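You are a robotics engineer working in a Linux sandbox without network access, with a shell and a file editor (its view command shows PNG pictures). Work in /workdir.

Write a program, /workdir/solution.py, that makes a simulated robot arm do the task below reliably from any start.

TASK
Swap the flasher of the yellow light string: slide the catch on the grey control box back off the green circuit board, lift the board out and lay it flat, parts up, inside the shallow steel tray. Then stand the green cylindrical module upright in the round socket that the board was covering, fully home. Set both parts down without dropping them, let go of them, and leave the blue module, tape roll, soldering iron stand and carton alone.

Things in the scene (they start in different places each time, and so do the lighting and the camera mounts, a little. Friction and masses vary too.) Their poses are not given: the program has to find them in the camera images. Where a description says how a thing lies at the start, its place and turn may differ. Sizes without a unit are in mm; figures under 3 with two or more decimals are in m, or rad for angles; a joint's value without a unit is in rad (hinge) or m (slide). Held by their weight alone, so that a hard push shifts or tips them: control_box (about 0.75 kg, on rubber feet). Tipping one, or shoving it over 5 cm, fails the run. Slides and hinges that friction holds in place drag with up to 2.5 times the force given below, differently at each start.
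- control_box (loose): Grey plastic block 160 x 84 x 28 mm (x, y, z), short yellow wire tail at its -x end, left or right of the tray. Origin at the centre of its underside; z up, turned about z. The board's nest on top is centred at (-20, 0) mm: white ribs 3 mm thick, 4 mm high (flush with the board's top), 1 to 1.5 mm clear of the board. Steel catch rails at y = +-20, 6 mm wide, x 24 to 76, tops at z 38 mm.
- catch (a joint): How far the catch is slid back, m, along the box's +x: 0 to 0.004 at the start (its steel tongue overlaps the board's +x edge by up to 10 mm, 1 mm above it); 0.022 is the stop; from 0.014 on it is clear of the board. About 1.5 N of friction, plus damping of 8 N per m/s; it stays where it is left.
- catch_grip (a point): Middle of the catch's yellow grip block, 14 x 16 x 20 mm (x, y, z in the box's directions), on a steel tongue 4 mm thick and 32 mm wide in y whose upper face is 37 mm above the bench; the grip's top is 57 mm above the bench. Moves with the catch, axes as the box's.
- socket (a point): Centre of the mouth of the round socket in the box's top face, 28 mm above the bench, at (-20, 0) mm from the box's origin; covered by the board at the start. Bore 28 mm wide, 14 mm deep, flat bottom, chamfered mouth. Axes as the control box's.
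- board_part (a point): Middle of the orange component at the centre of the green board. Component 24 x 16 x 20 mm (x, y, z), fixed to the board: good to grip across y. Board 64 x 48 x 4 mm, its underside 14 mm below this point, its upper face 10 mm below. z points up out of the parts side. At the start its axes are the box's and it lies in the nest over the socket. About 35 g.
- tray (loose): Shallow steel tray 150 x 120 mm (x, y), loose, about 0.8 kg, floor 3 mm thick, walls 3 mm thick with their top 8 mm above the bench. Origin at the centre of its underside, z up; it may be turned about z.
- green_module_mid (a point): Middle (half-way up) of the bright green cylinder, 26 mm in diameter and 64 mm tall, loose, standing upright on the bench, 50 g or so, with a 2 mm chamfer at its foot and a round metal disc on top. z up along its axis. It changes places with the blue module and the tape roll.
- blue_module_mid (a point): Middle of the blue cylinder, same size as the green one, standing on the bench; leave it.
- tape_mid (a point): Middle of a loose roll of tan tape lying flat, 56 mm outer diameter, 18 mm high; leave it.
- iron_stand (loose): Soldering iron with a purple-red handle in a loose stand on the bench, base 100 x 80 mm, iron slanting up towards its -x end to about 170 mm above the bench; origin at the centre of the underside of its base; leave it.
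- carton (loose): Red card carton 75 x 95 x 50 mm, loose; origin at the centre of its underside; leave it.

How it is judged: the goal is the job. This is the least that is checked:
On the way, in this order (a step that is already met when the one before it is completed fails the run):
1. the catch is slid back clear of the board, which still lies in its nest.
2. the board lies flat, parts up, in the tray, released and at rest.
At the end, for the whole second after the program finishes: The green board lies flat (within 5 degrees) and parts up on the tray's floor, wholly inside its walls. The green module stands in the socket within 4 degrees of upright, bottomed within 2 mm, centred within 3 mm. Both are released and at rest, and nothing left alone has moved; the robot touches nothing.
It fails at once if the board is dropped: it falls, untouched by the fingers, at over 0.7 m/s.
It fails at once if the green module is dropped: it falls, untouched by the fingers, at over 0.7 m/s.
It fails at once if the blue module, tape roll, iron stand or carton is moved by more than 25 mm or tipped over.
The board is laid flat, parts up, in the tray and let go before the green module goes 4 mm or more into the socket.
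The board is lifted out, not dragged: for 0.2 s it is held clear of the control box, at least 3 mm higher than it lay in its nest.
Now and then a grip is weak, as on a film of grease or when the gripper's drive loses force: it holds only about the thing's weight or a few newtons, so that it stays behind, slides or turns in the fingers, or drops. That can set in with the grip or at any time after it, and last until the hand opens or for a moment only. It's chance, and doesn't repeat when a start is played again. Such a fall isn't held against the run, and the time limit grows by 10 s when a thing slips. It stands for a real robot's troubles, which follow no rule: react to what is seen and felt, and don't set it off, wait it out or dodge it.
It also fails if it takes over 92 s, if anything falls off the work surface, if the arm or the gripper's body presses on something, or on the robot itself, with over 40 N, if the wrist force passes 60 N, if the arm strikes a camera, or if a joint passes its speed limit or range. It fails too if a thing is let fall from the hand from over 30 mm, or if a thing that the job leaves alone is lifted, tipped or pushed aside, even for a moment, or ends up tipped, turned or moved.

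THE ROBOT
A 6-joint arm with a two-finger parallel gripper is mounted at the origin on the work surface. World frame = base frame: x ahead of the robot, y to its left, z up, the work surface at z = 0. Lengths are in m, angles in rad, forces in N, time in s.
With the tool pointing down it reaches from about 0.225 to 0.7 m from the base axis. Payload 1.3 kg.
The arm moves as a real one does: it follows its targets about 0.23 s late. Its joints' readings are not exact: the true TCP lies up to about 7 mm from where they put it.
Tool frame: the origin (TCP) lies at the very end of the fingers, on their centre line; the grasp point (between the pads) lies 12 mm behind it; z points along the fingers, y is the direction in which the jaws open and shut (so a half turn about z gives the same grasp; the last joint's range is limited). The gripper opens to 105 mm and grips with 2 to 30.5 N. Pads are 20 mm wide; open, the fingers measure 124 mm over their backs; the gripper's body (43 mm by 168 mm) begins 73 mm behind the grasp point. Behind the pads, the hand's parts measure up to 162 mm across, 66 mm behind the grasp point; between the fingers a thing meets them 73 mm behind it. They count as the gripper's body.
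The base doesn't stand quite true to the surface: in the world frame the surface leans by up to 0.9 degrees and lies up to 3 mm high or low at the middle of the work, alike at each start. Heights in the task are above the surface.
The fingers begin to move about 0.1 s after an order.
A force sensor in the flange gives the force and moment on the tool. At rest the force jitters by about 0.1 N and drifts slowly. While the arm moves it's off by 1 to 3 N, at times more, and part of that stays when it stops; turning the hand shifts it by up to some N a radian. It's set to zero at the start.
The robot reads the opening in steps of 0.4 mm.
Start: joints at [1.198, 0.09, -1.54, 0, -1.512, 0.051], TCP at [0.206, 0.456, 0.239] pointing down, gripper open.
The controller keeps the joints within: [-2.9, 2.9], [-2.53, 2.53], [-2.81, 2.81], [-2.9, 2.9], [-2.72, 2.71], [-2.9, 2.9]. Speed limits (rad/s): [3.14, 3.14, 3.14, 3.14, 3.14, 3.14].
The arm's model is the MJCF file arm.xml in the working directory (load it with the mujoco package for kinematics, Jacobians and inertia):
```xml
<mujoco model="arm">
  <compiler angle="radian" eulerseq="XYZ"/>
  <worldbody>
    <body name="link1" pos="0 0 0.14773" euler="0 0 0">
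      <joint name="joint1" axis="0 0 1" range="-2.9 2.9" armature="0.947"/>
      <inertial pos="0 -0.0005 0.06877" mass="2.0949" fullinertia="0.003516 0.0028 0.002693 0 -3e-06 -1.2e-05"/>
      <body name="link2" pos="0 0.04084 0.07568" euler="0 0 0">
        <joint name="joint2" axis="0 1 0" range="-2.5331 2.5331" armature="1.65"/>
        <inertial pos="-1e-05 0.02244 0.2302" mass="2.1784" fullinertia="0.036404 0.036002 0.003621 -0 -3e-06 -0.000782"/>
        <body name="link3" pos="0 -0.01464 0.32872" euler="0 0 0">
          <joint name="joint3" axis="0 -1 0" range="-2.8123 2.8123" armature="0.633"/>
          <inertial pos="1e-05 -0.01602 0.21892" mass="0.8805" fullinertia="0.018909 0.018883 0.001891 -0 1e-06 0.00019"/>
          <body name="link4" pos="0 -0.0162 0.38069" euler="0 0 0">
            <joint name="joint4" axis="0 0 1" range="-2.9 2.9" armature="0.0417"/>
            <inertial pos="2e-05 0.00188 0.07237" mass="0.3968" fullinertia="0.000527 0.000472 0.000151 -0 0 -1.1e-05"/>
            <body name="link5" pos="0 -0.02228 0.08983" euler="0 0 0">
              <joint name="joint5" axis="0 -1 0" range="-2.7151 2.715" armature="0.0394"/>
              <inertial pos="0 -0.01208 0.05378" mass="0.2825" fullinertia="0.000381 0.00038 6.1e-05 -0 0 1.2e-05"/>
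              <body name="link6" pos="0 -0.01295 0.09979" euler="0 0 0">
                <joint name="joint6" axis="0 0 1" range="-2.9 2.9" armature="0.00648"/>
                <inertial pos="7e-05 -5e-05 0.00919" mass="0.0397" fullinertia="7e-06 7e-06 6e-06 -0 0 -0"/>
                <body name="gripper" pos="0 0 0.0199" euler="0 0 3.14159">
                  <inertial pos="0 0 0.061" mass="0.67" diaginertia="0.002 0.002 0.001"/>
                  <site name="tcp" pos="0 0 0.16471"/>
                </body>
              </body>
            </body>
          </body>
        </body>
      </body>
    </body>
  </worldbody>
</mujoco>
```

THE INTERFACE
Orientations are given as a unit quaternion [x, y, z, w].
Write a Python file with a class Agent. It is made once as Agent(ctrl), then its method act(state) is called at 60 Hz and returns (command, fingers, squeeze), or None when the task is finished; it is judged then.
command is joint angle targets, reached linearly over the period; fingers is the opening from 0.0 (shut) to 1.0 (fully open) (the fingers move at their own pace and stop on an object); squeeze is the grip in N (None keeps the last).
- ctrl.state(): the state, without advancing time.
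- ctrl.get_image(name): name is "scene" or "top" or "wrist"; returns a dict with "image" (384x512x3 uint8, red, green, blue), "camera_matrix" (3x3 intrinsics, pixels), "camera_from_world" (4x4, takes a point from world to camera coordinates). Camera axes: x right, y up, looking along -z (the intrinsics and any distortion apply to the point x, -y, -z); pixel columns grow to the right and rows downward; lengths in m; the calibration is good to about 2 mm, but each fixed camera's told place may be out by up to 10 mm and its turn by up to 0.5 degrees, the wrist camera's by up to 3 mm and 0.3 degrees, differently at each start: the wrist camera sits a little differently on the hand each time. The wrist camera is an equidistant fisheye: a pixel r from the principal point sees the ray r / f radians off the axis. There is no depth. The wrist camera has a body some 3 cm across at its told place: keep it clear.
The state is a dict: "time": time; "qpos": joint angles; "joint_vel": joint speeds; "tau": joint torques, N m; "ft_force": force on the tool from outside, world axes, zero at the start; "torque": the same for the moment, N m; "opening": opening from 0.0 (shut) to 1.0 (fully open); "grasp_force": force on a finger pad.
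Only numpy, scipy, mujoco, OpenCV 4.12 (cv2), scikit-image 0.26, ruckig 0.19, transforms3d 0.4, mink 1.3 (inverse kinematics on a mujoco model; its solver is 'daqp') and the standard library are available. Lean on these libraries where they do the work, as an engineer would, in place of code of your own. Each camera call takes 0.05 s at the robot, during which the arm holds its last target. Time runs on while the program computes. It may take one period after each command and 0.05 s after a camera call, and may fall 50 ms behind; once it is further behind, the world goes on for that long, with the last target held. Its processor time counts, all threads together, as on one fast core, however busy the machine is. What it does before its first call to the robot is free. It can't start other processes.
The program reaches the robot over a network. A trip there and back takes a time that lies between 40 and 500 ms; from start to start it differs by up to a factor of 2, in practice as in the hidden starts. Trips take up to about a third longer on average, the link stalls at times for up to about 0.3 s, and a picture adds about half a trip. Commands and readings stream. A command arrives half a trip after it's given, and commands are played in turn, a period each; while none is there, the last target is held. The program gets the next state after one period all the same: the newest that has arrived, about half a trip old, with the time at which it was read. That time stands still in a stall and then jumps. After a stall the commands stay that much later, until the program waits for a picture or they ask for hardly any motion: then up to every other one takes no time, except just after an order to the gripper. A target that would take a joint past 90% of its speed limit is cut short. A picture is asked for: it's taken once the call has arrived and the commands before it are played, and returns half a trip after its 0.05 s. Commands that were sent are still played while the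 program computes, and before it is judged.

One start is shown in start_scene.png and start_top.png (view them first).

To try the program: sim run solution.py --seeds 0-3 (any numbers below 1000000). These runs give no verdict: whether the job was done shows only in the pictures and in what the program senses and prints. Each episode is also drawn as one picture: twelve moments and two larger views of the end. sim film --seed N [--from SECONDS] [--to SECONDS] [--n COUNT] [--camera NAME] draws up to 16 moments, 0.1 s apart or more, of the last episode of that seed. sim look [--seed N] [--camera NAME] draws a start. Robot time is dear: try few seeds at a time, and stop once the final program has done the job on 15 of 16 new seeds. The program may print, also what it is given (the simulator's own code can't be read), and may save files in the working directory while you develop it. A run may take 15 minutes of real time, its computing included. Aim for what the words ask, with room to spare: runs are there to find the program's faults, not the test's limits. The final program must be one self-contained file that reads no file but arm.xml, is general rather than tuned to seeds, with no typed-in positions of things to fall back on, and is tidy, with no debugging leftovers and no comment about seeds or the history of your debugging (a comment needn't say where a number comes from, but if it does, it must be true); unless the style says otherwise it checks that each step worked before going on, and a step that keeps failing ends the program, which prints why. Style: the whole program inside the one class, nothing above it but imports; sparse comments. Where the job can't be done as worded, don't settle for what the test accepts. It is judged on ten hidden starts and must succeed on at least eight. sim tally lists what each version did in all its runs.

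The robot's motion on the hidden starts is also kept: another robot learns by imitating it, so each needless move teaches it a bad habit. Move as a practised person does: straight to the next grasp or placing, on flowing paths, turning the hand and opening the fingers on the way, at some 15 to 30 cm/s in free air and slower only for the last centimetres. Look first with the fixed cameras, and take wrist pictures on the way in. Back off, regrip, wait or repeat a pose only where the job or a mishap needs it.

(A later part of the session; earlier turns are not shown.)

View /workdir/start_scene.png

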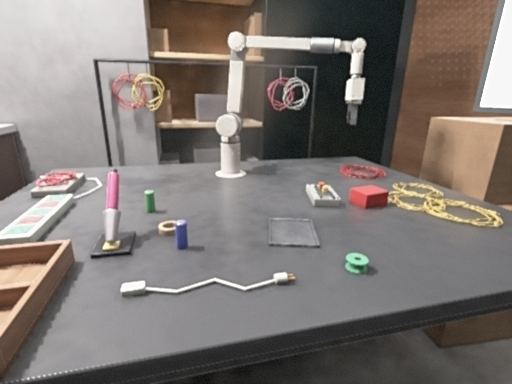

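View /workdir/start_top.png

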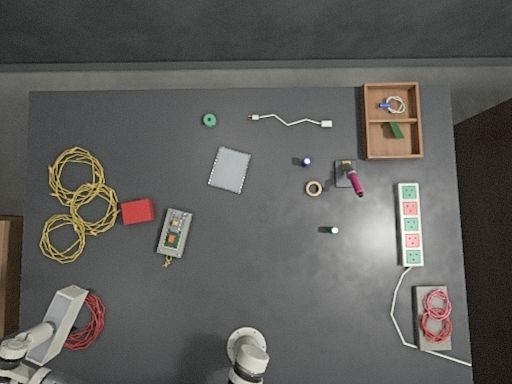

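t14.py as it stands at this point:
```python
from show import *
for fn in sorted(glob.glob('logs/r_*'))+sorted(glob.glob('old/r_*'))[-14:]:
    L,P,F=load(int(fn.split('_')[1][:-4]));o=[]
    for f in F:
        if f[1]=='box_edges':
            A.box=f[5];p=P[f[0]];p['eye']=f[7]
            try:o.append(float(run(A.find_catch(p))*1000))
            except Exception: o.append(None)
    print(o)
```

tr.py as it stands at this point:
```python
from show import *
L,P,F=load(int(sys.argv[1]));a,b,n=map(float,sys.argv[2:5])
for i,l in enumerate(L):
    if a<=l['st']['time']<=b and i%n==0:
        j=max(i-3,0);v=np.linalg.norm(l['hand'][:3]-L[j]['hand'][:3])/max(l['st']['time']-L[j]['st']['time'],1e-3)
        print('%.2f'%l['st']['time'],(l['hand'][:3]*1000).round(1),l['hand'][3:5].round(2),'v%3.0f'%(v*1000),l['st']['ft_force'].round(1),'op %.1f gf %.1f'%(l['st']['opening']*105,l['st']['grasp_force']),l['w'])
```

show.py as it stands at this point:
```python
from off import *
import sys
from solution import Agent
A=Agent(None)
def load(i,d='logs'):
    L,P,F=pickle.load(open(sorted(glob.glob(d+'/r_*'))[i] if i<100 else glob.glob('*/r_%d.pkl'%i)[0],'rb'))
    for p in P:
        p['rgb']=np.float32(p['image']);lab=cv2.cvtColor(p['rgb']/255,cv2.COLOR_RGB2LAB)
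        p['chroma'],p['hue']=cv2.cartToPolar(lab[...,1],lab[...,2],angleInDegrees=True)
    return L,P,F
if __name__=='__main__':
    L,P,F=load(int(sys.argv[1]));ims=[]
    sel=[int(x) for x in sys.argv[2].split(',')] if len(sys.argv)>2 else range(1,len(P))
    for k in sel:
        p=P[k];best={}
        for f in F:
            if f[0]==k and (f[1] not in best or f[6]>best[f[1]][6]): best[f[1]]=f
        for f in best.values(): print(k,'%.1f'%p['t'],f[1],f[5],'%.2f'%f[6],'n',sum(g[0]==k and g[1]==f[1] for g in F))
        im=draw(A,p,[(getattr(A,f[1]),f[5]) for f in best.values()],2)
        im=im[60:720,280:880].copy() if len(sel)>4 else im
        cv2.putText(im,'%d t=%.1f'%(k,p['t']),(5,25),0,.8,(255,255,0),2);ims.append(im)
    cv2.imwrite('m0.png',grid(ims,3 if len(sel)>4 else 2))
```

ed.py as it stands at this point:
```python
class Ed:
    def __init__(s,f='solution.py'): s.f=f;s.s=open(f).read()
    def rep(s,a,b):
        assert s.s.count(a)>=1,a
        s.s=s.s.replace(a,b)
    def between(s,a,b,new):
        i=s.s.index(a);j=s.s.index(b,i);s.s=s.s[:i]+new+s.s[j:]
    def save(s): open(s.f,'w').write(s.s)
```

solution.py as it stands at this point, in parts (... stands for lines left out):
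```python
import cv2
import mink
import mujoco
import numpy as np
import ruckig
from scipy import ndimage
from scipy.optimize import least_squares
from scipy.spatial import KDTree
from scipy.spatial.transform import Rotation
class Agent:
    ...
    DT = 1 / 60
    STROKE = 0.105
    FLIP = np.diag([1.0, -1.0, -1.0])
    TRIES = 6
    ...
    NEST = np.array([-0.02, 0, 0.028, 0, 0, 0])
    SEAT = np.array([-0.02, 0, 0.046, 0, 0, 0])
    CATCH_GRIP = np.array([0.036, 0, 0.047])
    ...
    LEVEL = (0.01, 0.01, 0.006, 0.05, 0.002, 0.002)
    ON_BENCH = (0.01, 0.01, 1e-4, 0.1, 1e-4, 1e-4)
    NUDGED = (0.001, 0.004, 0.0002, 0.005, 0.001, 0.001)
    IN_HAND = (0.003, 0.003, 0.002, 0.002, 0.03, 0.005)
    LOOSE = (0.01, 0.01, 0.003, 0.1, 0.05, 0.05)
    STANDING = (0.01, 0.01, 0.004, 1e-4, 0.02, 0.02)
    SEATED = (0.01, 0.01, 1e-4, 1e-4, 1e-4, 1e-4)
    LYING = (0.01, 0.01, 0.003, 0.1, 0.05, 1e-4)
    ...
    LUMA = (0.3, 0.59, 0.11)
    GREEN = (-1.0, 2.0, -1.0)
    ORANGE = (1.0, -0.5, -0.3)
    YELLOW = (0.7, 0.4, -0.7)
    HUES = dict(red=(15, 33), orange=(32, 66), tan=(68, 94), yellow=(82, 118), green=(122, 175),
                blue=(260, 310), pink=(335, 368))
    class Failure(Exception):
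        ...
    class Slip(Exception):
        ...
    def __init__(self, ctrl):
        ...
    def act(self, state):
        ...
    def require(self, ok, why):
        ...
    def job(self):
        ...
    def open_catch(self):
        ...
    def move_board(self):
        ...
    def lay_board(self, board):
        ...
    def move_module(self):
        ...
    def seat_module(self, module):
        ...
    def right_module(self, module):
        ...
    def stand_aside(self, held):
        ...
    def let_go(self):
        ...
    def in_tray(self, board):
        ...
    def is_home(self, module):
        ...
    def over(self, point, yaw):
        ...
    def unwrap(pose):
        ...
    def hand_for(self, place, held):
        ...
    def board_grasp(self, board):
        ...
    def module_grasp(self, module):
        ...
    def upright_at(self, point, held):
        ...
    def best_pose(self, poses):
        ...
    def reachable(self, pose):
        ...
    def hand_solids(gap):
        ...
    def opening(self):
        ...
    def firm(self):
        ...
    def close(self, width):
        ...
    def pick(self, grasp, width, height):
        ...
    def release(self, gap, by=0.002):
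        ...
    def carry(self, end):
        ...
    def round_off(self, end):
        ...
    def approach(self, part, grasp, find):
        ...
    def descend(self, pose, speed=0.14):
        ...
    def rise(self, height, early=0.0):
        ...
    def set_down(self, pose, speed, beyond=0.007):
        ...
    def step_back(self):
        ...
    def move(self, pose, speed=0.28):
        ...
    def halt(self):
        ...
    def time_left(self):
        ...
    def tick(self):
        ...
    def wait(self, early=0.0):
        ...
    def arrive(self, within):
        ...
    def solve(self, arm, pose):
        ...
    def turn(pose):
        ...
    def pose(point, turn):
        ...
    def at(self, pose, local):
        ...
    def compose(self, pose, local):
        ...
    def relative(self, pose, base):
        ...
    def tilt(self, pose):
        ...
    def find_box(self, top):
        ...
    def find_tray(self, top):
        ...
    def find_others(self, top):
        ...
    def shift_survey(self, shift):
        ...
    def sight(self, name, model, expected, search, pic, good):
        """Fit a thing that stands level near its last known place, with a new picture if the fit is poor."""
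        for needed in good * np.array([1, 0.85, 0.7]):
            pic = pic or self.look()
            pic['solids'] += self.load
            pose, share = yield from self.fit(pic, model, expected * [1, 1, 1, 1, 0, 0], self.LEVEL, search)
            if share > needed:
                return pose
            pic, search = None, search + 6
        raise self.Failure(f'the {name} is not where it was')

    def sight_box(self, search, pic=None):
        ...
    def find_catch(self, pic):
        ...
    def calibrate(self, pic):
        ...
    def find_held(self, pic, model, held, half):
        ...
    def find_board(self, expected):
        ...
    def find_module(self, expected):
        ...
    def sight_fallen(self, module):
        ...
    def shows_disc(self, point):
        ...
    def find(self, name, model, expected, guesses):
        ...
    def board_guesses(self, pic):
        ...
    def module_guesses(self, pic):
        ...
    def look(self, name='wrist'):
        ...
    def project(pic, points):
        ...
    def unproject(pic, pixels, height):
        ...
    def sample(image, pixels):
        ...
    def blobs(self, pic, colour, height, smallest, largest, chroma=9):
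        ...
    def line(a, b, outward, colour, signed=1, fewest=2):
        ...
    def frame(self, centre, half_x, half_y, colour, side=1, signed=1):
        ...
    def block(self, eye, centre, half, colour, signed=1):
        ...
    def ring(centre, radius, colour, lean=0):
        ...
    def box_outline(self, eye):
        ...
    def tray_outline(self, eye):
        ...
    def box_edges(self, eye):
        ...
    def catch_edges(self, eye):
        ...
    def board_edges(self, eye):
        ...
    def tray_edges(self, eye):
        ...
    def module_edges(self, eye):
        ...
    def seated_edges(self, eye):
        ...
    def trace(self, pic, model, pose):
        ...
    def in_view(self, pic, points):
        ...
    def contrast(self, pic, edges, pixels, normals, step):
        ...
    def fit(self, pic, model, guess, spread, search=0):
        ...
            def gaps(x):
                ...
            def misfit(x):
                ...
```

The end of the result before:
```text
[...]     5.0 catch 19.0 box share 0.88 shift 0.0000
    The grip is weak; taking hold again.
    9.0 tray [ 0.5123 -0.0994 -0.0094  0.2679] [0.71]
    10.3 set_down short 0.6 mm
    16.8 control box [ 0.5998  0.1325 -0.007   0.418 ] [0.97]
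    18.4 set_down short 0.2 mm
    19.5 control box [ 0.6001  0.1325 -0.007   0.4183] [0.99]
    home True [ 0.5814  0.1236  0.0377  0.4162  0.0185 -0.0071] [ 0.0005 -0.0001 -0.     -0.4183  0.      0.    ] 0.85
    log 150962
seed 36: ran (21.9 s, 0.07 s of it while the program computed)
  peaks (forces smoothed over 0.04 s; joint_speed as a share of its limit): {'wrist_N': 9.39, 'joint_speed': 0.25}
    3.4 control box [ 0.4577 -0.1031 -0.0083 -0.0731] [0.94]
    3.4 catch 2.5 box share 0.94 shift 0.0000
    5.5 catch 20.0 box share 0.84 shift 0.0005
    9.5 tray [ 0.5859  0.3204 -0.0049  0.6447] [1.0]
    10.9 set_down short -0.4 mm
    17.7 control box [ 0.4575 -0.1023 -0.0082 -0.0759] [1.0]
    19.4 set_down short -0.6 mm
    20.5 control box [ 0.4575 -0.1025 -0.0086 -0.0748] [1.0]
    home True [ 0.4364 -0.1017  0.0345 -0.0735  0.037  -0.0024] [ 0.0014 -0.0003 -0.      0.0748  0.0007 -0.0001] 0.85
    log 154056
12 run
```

```bash
cd /workdir; python t14.py | head -12; python tr.py 150962 5.6 7.8 3 | cut -c1-125; python show.py 103658 1,2,3,6; cp m0.png a.png; python - <<'E'
from show import *
for fn in sorted(glob.glob('logs/r_*')):
    L,P,F=load(int(fn.split('_')[1][:-4]));B=[f for f in F if f[1]=='box_edges' and f[6]>.7]
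    print(fn,[(((f[5]-B[-1][5])[:3]@A.turn(B[-1][5]))*1000).round(1) for f in B[:-1]])
E
```

View /workdir/a.png

```text
[1.5, 19.0, 20.5, 20.5]
[3.5, 19.0, 20.0, 20.0]
[2.5, 17.0, 16.0, 16.0]
[3.0, 17.5, 19.0, 19.0]
[0.0, 0.0, 18.5, 19.5, 19.5]
[0.5, 19.5, 21.5, 21.0]
[0.0, 19.0, 19.5, 20.0]
[0.5, 19.0, 20.5, 20.5]
[1.5, 20.0, 20.0, 20.0]
[0.5, 19.0, 21.5, 21.0]
[0.0, 19.0, 20.5, 20.5]
[2.5, 20.0, 20.5, 21.0]
5.60 [637.8 150.9  39. ] [0.42 0.  ] v130 [-0.1  0.1  0.3] op 35.9 gf 0.0 move_board/lay_board/pick/close/arrive/wait/tick
5.65 [630.9 147.9  39.6] [0.42 0.  ] v152 [0.4 0.3 0.6] op 35.9 gf 0.0 move_board/lay_board/pick/close/arrive/wait/tick
5.70 [623.4 144.5  40.2] [0.42 0.  ] v164 [-0.5  1.3  0.9] op 35.9 gf 0.0 move_board/lay_board/pick/close/arrive/wait/tick
5.75 [615.9 141.1  40.8] [0.42 0.  ] v166 [-0.6  0.  -0. ] op 35.9 gf 0.0 move_board/lay_board/pick/close/arrive/wait/tick
5.80 [608.8 137.9  41.1] [0.42 0.  ] v155 [-0.8  0.7  0.4] op 35.9 gf 0.0 move_board/lay_board/pick/close/arrive/wait/tick
5.85 [602.7 135.1  41. ] [0.42 0.  ] v134 [-1.  -0.1 -0.3] op 35.9 gf 0.0 move_board/lay_board/pick/close/arrive/wait/tick
5.90 [597.8 132.9  40.1] [0.42 0.  ] v110 [-0.9 -0.2  0.5] op 35.9 gf 0.0 move_board/lay_board/pick/close/arrive/wait/tick
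5.95 [594.  131.2  38.5] [0.42 0.  ] v 88 [-0.8  0.3  0.3] op 35.9 gf 0.0 move_board/lay_board/pick/close/arrive/wait/tick
6.00 [591.3 130.   36.6] [0.42 0.  ] v 71 [-0.7  0.4 -0.2] op 35.9 gf 0.0 move_board/lay_board/pick/close
6.05 [589.5 128.9  34.9] [0.42 0.  ] v 55 [-0.9  0.4 -0. ] op 35.9 gf 0.0 move_board/lay_board/pick/close
6.10 [588.3 128.   33.6] [0.42 0.  ] v 39 [-0.9  0.5 -0.1] op 35.9 gf 0.0 move_board/lay_board/pick/close
6.15 [587.6 127.4  32.9] [0.42 0.  ] v 24 [-0.8  0.4  0.1] op 35.9 gf 0.0 move_board/lay_board/pick/close
6.20 [587.2 126.9  32.5] [0.42 0.  ] v 14 [-1.2  0.2 -0.4] op 29.6 gf 0.0 move_board/lay_board/pick/close
6.25 [587.  126.5  32.4] [0.42 0.  ] v  9 [-0.7  0.2  0.2] op 20.3 gf 0.0 move_board/lay_board/pick/close
6.30 [587.  126.2  32.4] [0.42 0.  ] v  5 [-0.8  0.2  0.3] op 15.9 gf 14.0 move_board/lay_board/pick/close
6.35 [586.9 126.   32.4] [0.42 0.  ] v  5 [-0.6  0.6  0.2] op 15.9 gf 14.0 move_board/lay_board/pick
6.40 [586.8 125.9  32.4] [0.42 0.  ] v  3 [-0.5  0.4  0.2] op 15.9 gf 14.0 move_board/lay_board/pick
6.45 [586.7 125.8  32.4] [ 0.42 -0.  ] v  2 [-0.7  0.3  0.6] op 15.9 gf 14.0 move_board/lay_board/pick
6.50 [586.7 125.7  32.5] [ 0.42 -0.  ] v  2 [-0.7  0.7  0.4] op 15.9 gf 3.7 move_board/lay_board/pick/release
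6.55 [586.6 125.7  32.5] [ 0.42 -0.  ] v  2 [-0.7  0.6  0.1] op 15.9 gf 2.5 move_board/lay_board/pick/release
6.60 [586.7 125.7  32.9] [ 0.42 -0.  ] v  8 [-0.6  0.6 -0.2] op 15.9 gf 2.3 move_board/lay_board/pick/release
6.65 [586.6 125.7  33.7] [ 0.42 -0.  ] v 16 [-0.3  0.5 -0.6] op 17.7 gf 0.0 move_board/lay_board/pick/release
6.70 [586.4 125.6  34.4] [ 0.42 -0.  ] v 15 [-0.5  0.5 -0.2] op 25.1 gf 0.0 move_board/lay_board/pick/close/arrive/wait/tick
6.75 [586.4 125.5  34.8] [ 0.42 -0.  ] v  7 [-0.9  0.4 -0.3] op 31.1 gf 0.0 move_board/lay_board/pick/close/arrive/wait/tick
6.80 [586.3 125.5  34.7] [ 0.42 -0.  ] v  1 [-1.2  0.7 -0.4] op 32.9 gf 0.0 move_board/lay_board/pick/close
6.85 [586.4 125.5  34.8] [ 0.42 -0.  ] v  1 [-0.9  0.6 -0.1] op 33.7 gf 0.0 move_board/lay_board/pick/close
6.90 [586.4 125.5  34.8] [ 0.42 -0.  ] v  0 [-1.1  0.7 -0.4] op 34.0 gf 0.0 move_board/lay_board/pick/close
6.95 [586.5 125.5  34.8] [ 0.42 -0.  ] v  4 [-1.1  1.1 -0.1] op 32.2 gf 0.0 move_board/lay_board/pick/close
7.00 [586.8 125.6  34.8] [ 0.42 -0.  ] v  5 [-1.1  1.1 -0. ] op 24.8 gf 0.0 move_board/lay_board/pick/close
7.05 [586.9 125.7  34.8] [ 0.42 -0.  ] v  3 [-2.3  1.8 -0.3] op 15.9 gf 13.9 move_board/lay_board/pick/close
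7.10 [587.  125.7  34.8] [ 0.42 -0.  ] v  1 [-1.8  1.1  0.4] op 15.9 gf 14.0 move_board/lay_board/pick
7.15 [587.  125.7  34.8] [ 0.42 -0.  ] v  1 [-2.1  1.4  0.5] op 15.9 gf 14.0 move_board/lay_board/pick
7.20 [587.1 125.7  34.8] [ 0.42 -0.  ] v  1 [-1.9  1.8  0.2] op 15.9 gf 14.0 move_board/lay_board/pick
7.25 [587.1 125.8  34.8] [ 0.42 -0.  ] v  1 [-1.9  1.7  0.4] op 15.9 gf 14.0 move_board/lay_board/pick
7.30 [587.1 125.8  34.8] [ 0.42 -0.  ] v  0 [-2.   1.6  0.3] op 15.9 gf 14.0 move_board/lay_board/pick
7.35 [587.1 125.8  34.8] [ 0.42 -0.  ] v  0 [-1.8  1.4  0.2] op 15.9 gf 14.0 move_board/lay_board/carry/tick
7.40 [586.9 125.7  34.8] [ 0.42 -0.  ] v  4 [-0.9  1.5  0.1] op 15.9 gf 14.0 move_board/lay_board/carry/round_off/wait/tick
7.45 [586.3 125.5  34.9] [ 0.42 -0.  ] v 13 [ 2.6  2.2 -1.3] op 15.9 gf 14.0 move_board/lay_board/carry/round_off/wait/tick
7.50 [584.8 125.1  35.9] [0.42 0.01] v 37 [ 1.2  1.2 -2.1] op 15.9 gf 14.0 move_board/lay_board/carry/round_off/wait/tick
7.55 [583.5 124.8  38.9] [0.42 0.01] v 67 [ 1.4  1.3 -1.7] op 15.9 gf 14.0 move_board/lay_board/carry/round_off/wait/tick
7.60 [582.8 124.5  44. ] [0.42 0.01] v101 [-1.   0.3 -2. ] op 15.9 gf 14.0 move_board/lay_board/carry/round_off/wait/tick
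7.65 [583.3 124.3  50.3] [0.42 0.01] v128 [-1.2  0.5 -1.2] op 15.9 gf 14.0 move_board/lay_board/carry/round_off/wait/tick
7.70 [583.9 123.5  57. ] [0.42 0.01] v135 [-0.5  0.7 -0.9] op 15.9 gf 14.0 move_board/lay_board/carry/round_off/wait/tick
7.75 [584.  121.6  62.9] [0.42 0.  ] v125 [-0.8  0.4 -0.4] op 15.9 gf 14.0 move_board/lay_board/carry/round_off/wait/tick
7.80 [584.7 118.4  68.7] [ 0.42 -0.  ] v132 [-0.5  0.8  0.4] op 15.9 gf 14.0 move_board/lay_board/carry/round_off/wait/tick
1 2.5 box_edges [ 0.5705  0.2582  0.001  -0.1538  0.0017 -0.    ] 0.81 n 1
2 4.6 box_edges [ 0.5681  0.2571  0.0009 -0.1552  0.002  -0.0001] 0.77 n 1
3 7.8 board_edges [ 0.6403  0.0608  0.0602 -0.1565 -0.0013  0.0009] 0.78 n 1
3 7.8 tray_edges [ 0.6417  0.0583 -0.0065  2.7912 -0.0002  0.0002] 1.00 n 1
6 16.8 module_edges [0.5474 0.2546 0.1088 0.1963 0.0133 0.004 ] 0.97 n 1
6 16.8 box_edges [ 0.5654  0.2597 -0.0033 -0.1528 -0.0007  0.    ] 1.00 n 1
logs/r_101598.pkl [array([ 0.3,  0.9, -0.1]), array([-0. ,  2.2, -0.1]), array([-0.2,  0. ,  0.5])]
logs/r_103303.pkl [array([0.3, 0.5, 0.5]), array([0.5, 2.4, 0.5]), array([-0.1,  0.1,  0.4])]
logs/r_103658.pkl [array([ 5.2, -0.3,  5.1]), array([ 3. , -1.8,  5. ]), array([-0.1,  0.3,  0.8])]
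logs/r_106705.pkl [array([ 0. ,  0. , -2.1]), array([ 1. ,  0.7, -2. ]), array([ 0.3,  0.5, -1.9])]
logs/r_124737.pkl [array([1. , 0.4, 0.9]), array([ 1.4, -0.7,  0.9]), array([-0.1, -0.1,  0.2])]
logs/r_126703.pkl [array([ 1.4, -0. , -0.5]), array([ 1.2,  0.2, -0.5]), array([-0.2,  0.6, -1.2])]
logs/r_128464.pkl [array([ 0.8,  0.8, -0.3]), array([ 0.7,  0.9, -0.3]), array([-0.6,  0.7, -1.4])]
logs/r_133781.pkl [array([ 0.2,  0.4, -2.1]), array([ 0.6,  1.2, -2. ]), array([-0.2,  0.7, -1.3])]
logs/r_146824.pkl [array([0.5, 0.6, 0.7]), array([0.1, 1.6, 0.7]), array([-0.1,  0.1,  0.4])]
logs/r_148448.pkl [array([ 1.2,  0.5, -0.6]), array([ 1.3,  1. , -0.5]), array([-0.3,  0.4, -0.6])]
logs/r_150962.pkl [array([ 3.7, -0.3,  1.4]), array([ 4.6, -1. ,  1.3]), array([-0.3,  0.1,  0.1])]
logs/r_154056.pkl [array([ 0.2, -0.6,  0.3]), array([ 0.2, -1. ,  0.3]), array([-0. ,  0.2,  0.4])]
```

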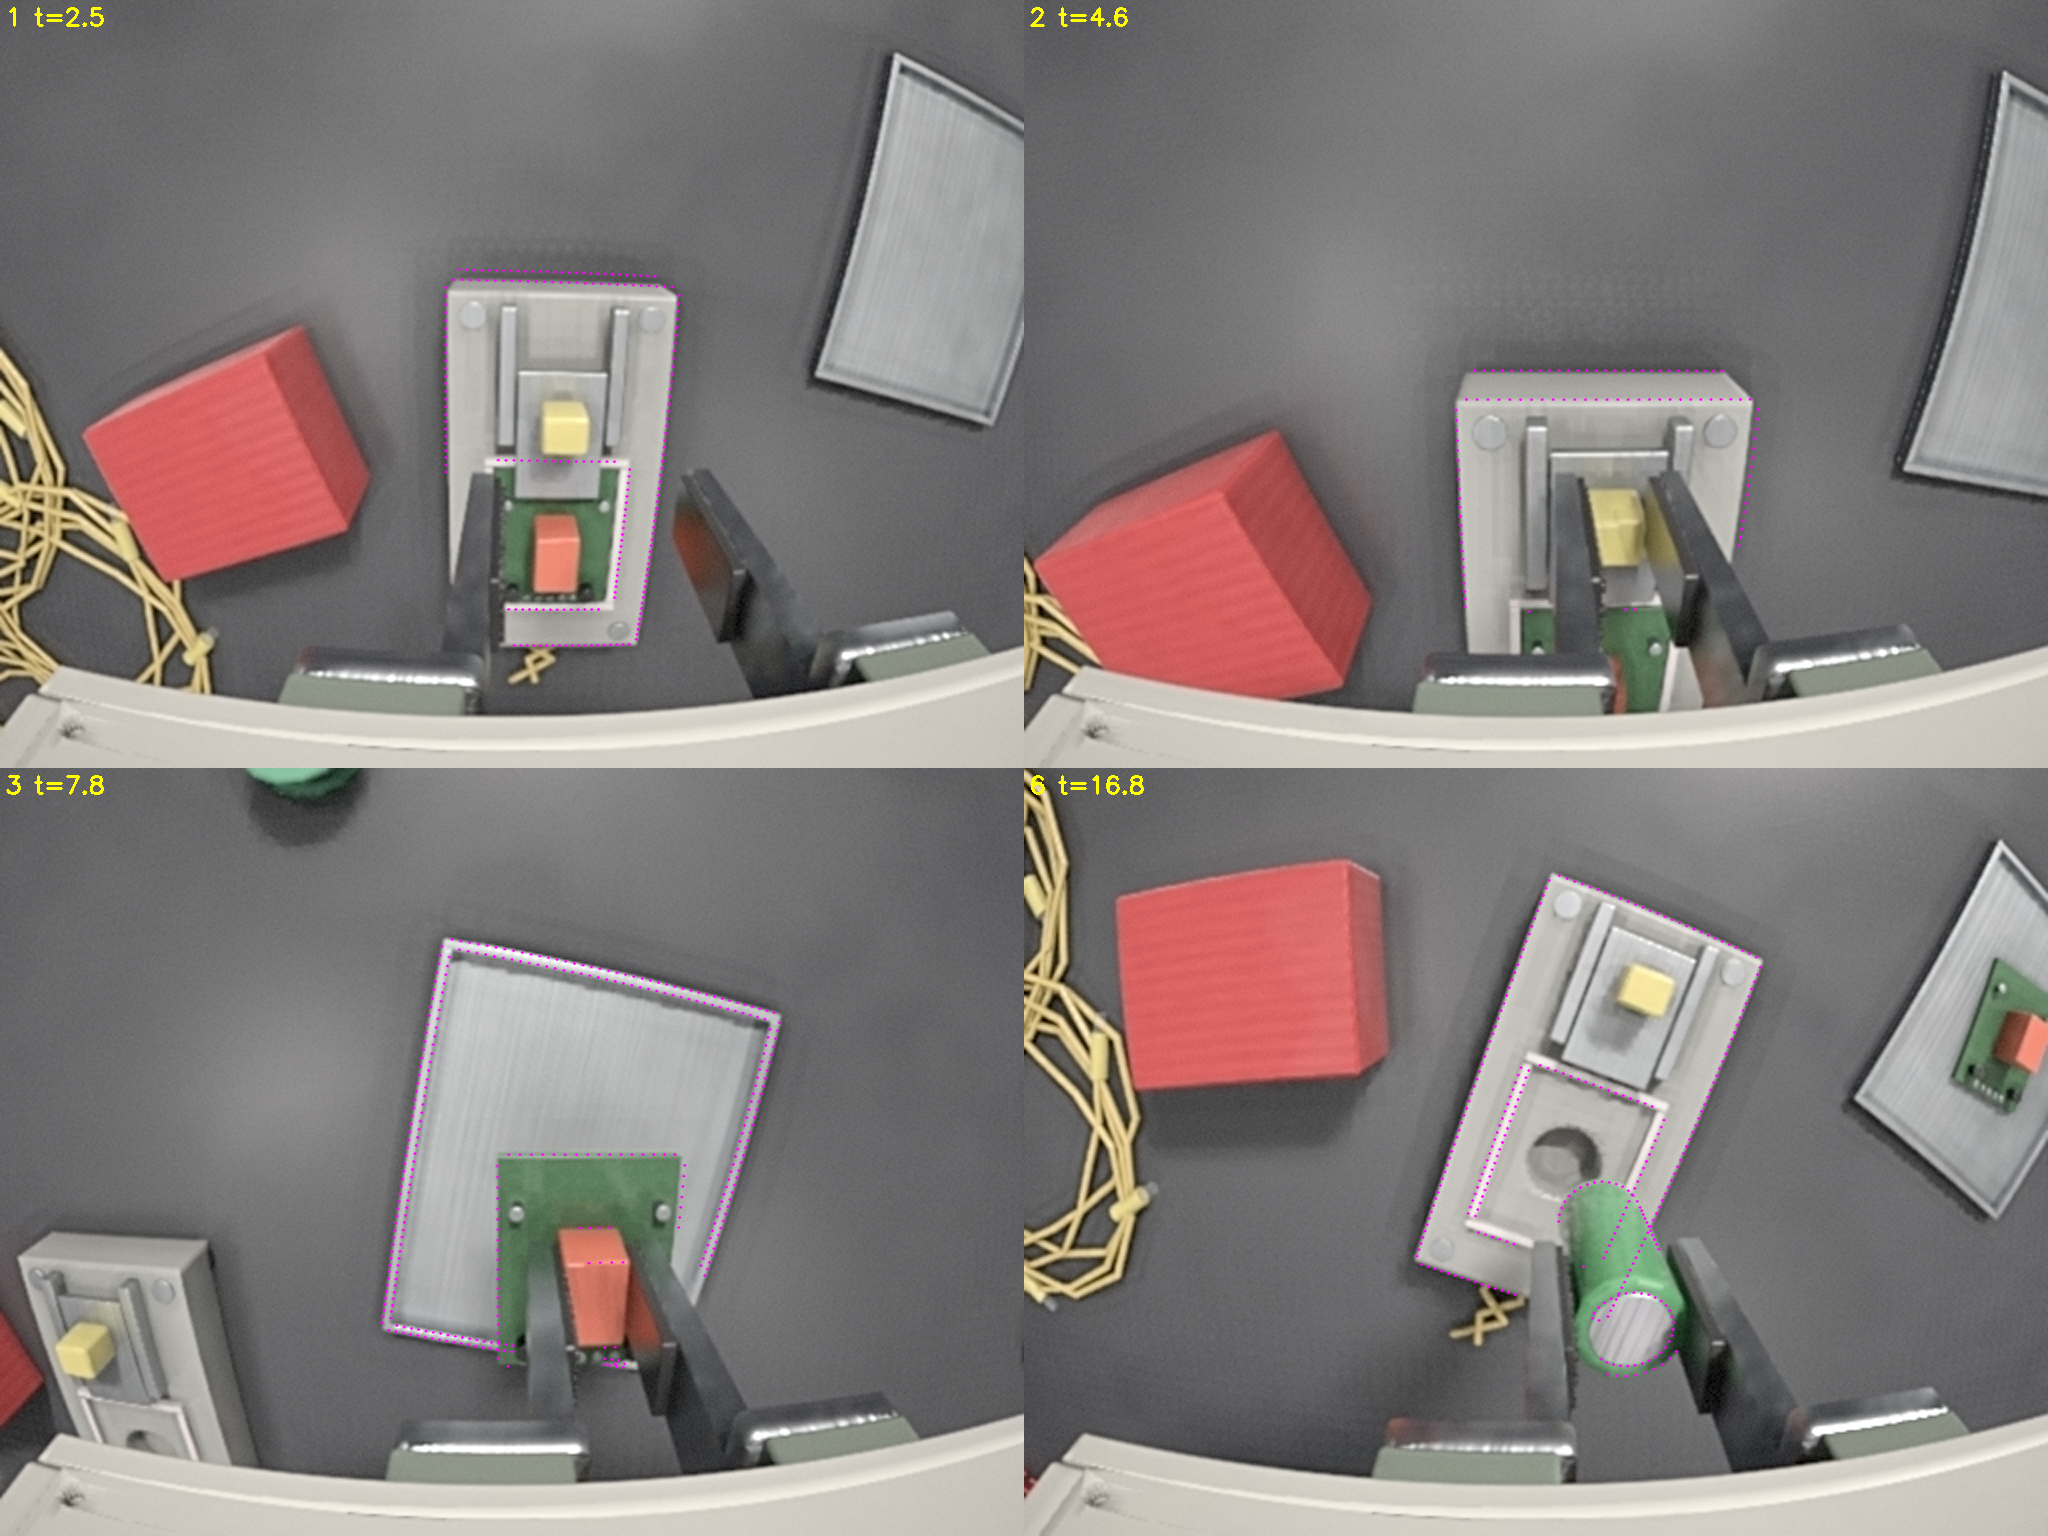

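```bash
cd /workdir; cat > p9.py <<'E'
from ed import Ed
e=Ed()
e.rep("""            pose, share = yield from self.fit(pic, model, expected * [1, 1, 1, 1, 0, 0], self.LEVEL, search)
            if share > needed:
""","""            first, share = yield from self.fit(pic, model, expected * [1, 1, 1, 1, 0, 0], self.LEVEL, search)
            fits, ray = [(first, share)], first[:3] - pic['eye']
            for farther in (0.025, -0.025) if share < 0.9 else ():
                fits.append((yield from self.fit(pic, model, np.r_[first[:3] + farther * ray, first[3], 0, 0], self.LEVEL, 4)))
            pose, share = max(fits, key=lambda f: f[1])
            if share > needed:
""")
e.save()
E
python p9.py; python - <<'E'
from show import *
L,P,F=load(150962);f=np.array([np.linalg.norm(l['st']['ft_force']) for l in L]);i=f.argmax()
for l in L[i-30:i+20:3]: print('%.2f'%l['st']['time'],(l['hand'][:3]*1000).round(1),(l['target'][:3]*1000).round(1),l['st']['ft_force'].round(1),'%.1f'%(l['st']['opening']*105),l['w'])
A.load=[]
for fn in sorted(glob.glob('logs/r_*')+glob.glob('old/r_*')):
    L,P,F=load(int(fn.split('_')[1][:-4]));B=[f for f in F if f[1]=='box_edges']
    if len(B)<3: continue
    f=B[0];p=P[f[0]];t=time.process_time();n=0
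    try: r=run(A.sight('b',A.box_edges,f[2],30,p,0.1))
    except Exception as e: print(e);continue
    print(fn,(((f[5]-B[-1][5])[:3]@A.turn(B[-1][5]))*1000).round(1),(((r-B[-1][5])[:3]@A.turn(B[-1][5]))*1000).round(1),'%.2f'%f[6],'%.3f'%(time.process_time()-t))
E
```

```text
12.92 [ 534.7 -302.1   85.7] [ 537.  -303.3   77.2] [-1.1  0.2  0.6] 52.1 move_module/seat_module/pick/close/arrive/wait/tick
12.97 [ 535.  -302.7   84.3] [ 538.8 -302.7   73.5] [-0.8  0.3  0.4] 52.1 move_module/seat_module/pick/close/arrive/wait/tick
13.02 [ 535.3 -303.    83. ] [ 540.3 -302.2   68. ] [-1.1  0.7  0.3] 52.1 move_module/seat_module/pick/close/arrive/wait/tick
13.07 [ 535.6 -303.2   81.5] [ 540.9 -302.    61.3] [-1.9  0.3  0.3] 52.1 move_module/seat_module/pick/close/arrive/wait/tick
13.12 [ 536.2 -303.5   79.5] [ 541.  -302.    54.3] [-1.4  0.4 -0.3] 52.1 move_module/seat_module/pick/close/arrive/wait/tick
13.17 [ 537.  -303.9   76.9] [ 541.  -302.    47.3] [-0.6  0.5  1.3] 52.1 move_module/seat_module/pick/close/arrive/wait/tick
13.22 [ 537.9 -304.2   73.2] [ 541.  -302.    40.5] [-1.7  1.   0.5] 52.1 move_module/seat_module/pick/close/arrive/wait/tick
13.27 [ 539.4 -304.7   69.8] [ 541.  -302.    34.5] [-7.1  2.1 13. ] 52.1 move_module/seat_module/pick/close/arrive/wait/tick
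13.32 [ 542.6 -306.7   69.1] [ 541.  -302.    30.1] [-5.7  0.4 17.9] 52.1 move_module/seat_module/pick/close/arrive/wait/tick
13.37 [ 545.6 -308.6   68.1] [ 541.  -302.    27.7] [-7.6  0.4 23.1] 52.1 move_module/seat_module/pick/close/arrive/wait/tick
13.42 [ 548.  -310.1   66.2] [ 541.  -302.    26.8] [-7.9  0.4 25.5] 52.1 move_module/seat_module/pick/close/arrive/wait/tick
13.47 [ 549.1 -310.5   61.8] [ 541.  -302.    26.6] [-5.1 -0.2 15.7] 52.1 move_module/seat_module/pick/close/arrive/wait/tick
13.52 [ 547.7 -309.3   53.3] [ 541.  -302.    26.6] [-0.2 -1.   2.4] 52.1 move_module/seat_module/pick/close/arrive/tick
13.57 [ 544.6 -306.6   42.9] [ 541.  -302.    26.6] [-1.1  0.8 -0.9] 52.1 move_module/seat_module/pick/close/arrive/tick
13.62 [ 542.2 -304.8   35.5] [ 541.  -302.    26.6] [-0.8  1.  -0.1] 52.1 move_module/seat_module/pick/close/arrive/tick
13.67 [ 541.2 -303.7   31.2] [ 541.  -302.    26.6] [-0.8  0.8  0.7] 52.1 move_module/seat_module/pick/close
13.72 [ 541.  -303.2   29.2] [ 541.  -302.    26.6] [-0.9  0.3  0.3] 52.1 move_module/seat_module/pick/close
logs/r_101598.pkl [ 0.3  0.9 -0.1] [ 0.3  0.9 -0.1] 0.93 0.024
logs/r_103303.pkl [0.3 0.5 0.5] [0.3 0.5 0.5] 0.93 0.023
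logs/r_103658.pkl [ 5.2 -0.3  5.1] [ 1.  -1.2  1.1] 0.81 0.062
logs/r_106705.pkl [ 0.   0.  -2.1] [ 0.   0.  -2.1] 0.93 0.028
logs/r_124737.pkl [6.1 1.1 6.6] [1.  0.2 0.9] 0.60 0.068
logs/r_126703.pkl [ 1.4 -0.  -0.5] [ 1.4 -0.  -0.5] 0.91 0.024
logs/r_128464.pkl [ 0.8  0.8 -0.3] [ 0.8  0.8 -0.3] 0.82 0.067
logs/r_133781.pkl [ 0.2  0.4 -2.1] [ 0.2  0.4 -2.1] 0.90 0.025
logs/r_146824.pkl [0.5 0.6 0.7] [0.5 0.6 0.7] 0.94 0.025
logs/r_148448.pkl [ 1.2  0.5 -0.6] [ 1.2  0.5 -0.6] 0.79 0.067
logs/r_150962.pkl [ 3.7 -0.3  1.4] [ 3.7 -0.3  1.4] 0.85 0.068
logs/r_154056.pkl [ 0.2 -0.6  0.3] [ 0.2 -0.6  0.3] 0.94 0.026
old/r_1799220191546.pkl [ 0.6 -0.4  0.9] [ 0.6 -0.6  0.9] 0.90 0.022
old/r_1799220301773.pkl [0.1 1.3 0.3] [0.1 1.3 0.3] 0.95 0.026
old/r_1799220304054.pkl [ 1.1 -0.4  0.6] [ 1.1 -0.4  0.6] 0.93 0.025
old/r_1799220308004.pkl [ 0.2 -1.4  0. ] [ 0.2 -1.4  0. ] 0.94 0.028
old/r_395911.pkl [ 0.5  0.  -0.3] [ 0.5  0.  -0.3] 0.85 0.057
old/r_396681.pkl [ 0.5  0.1 -0.9] [ 0.5  0.1 -0.9] 0.89 0.063
old/r_403554.pkl [ 0.8 -0.6  0.9] [ 0.8 -0.7  0.9] 0.85 0.068
old/r_409897.pkl [ 4.3  5.1 -0.1] [ 4.3  5.1 -0.1] 0.89 0.072
old/r_422003.pkl [ 1.5 -0.4  0.2] [ 1.5 -0.4  0.2] 0.94 0.027
old/r_434076.pkl [ 3.  -1.1  2.4] [ 3.  -1.1  2.4] 0.68 0.061
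old/r_435003.pkl [0.7 0.3 0.5] [0.7 0.3 0.5] 0.92 0.026
old/r_437343.pkl [ 0.1  1.1 -0.5] [ 0.1  1.1 -0.5] 0.88 0.060
old/r_675887.pkl [1.2 0.2 0.4] [1.2 0.2 0.4] 0.88 0.060
old/r_687358.pkl [1.9 4.7 0.1] [1.9 4.7 0.1] 0.92 0.025
old/r_791261.pkl [-0.5  0.3  0.7] [-0.5  0.3  0.7] 0.93 0.026
old/r_799871.pkl [0.3 0.8 0. ] [0.3 0.8 0. ] 0.88 0.061
old/r_799997.pkl [ 0.   0.7 -0.1] [ 0.   0.7 -0.1] 0.88 0.062
old/r_803296.pkl [-0.8  0.4 -4.6] [-2.5 -0.8 -7.2] 0.57 0.066
old/r_889169.pkl [ 0.3  0.6 -0.2] [ 0.3  0.6 -0.2] 0.93 0.025
old/r_891208.pkl [0.5 0.6 0.9] [0.5 0.6 0.9] 0.85 0.062
old/r_892970.pkl [ 1.5  1.2 -0.6] [ 1.5  1.2 -0.6] 0.81 0.060
old/r_951664.pkl [0.3 0.1 0.9] [0.3 0.1 0.9] 0.92 0.023
old/r_957594.pkl [ 0.2  1.7 -0.9] [ 0.2  1.7 -0.9] 0.93 0.024
old/r_958189.pkl [-1.  -1.9 -0.3] [-1.  -1.9 -0.2] 0.89 0.059
old/r_985538.pkl [ 0.7 -0.3  1. ] [ 0.7 -0.3  1. ] 0.94 0.024
old/r_985636.pkl [ 2.9 -0.4  0.5] [ 2.9 -0.4  0.5] 0.94 0.024
old/r_986230.pkl [0.7 1.1 0.4] [0.7 1.1 0.4] 0.93 0.025
old/r_987124.pkl [2.2 1.6 1.7] [2.2 1.6 1.7] 0.94 0.023
```

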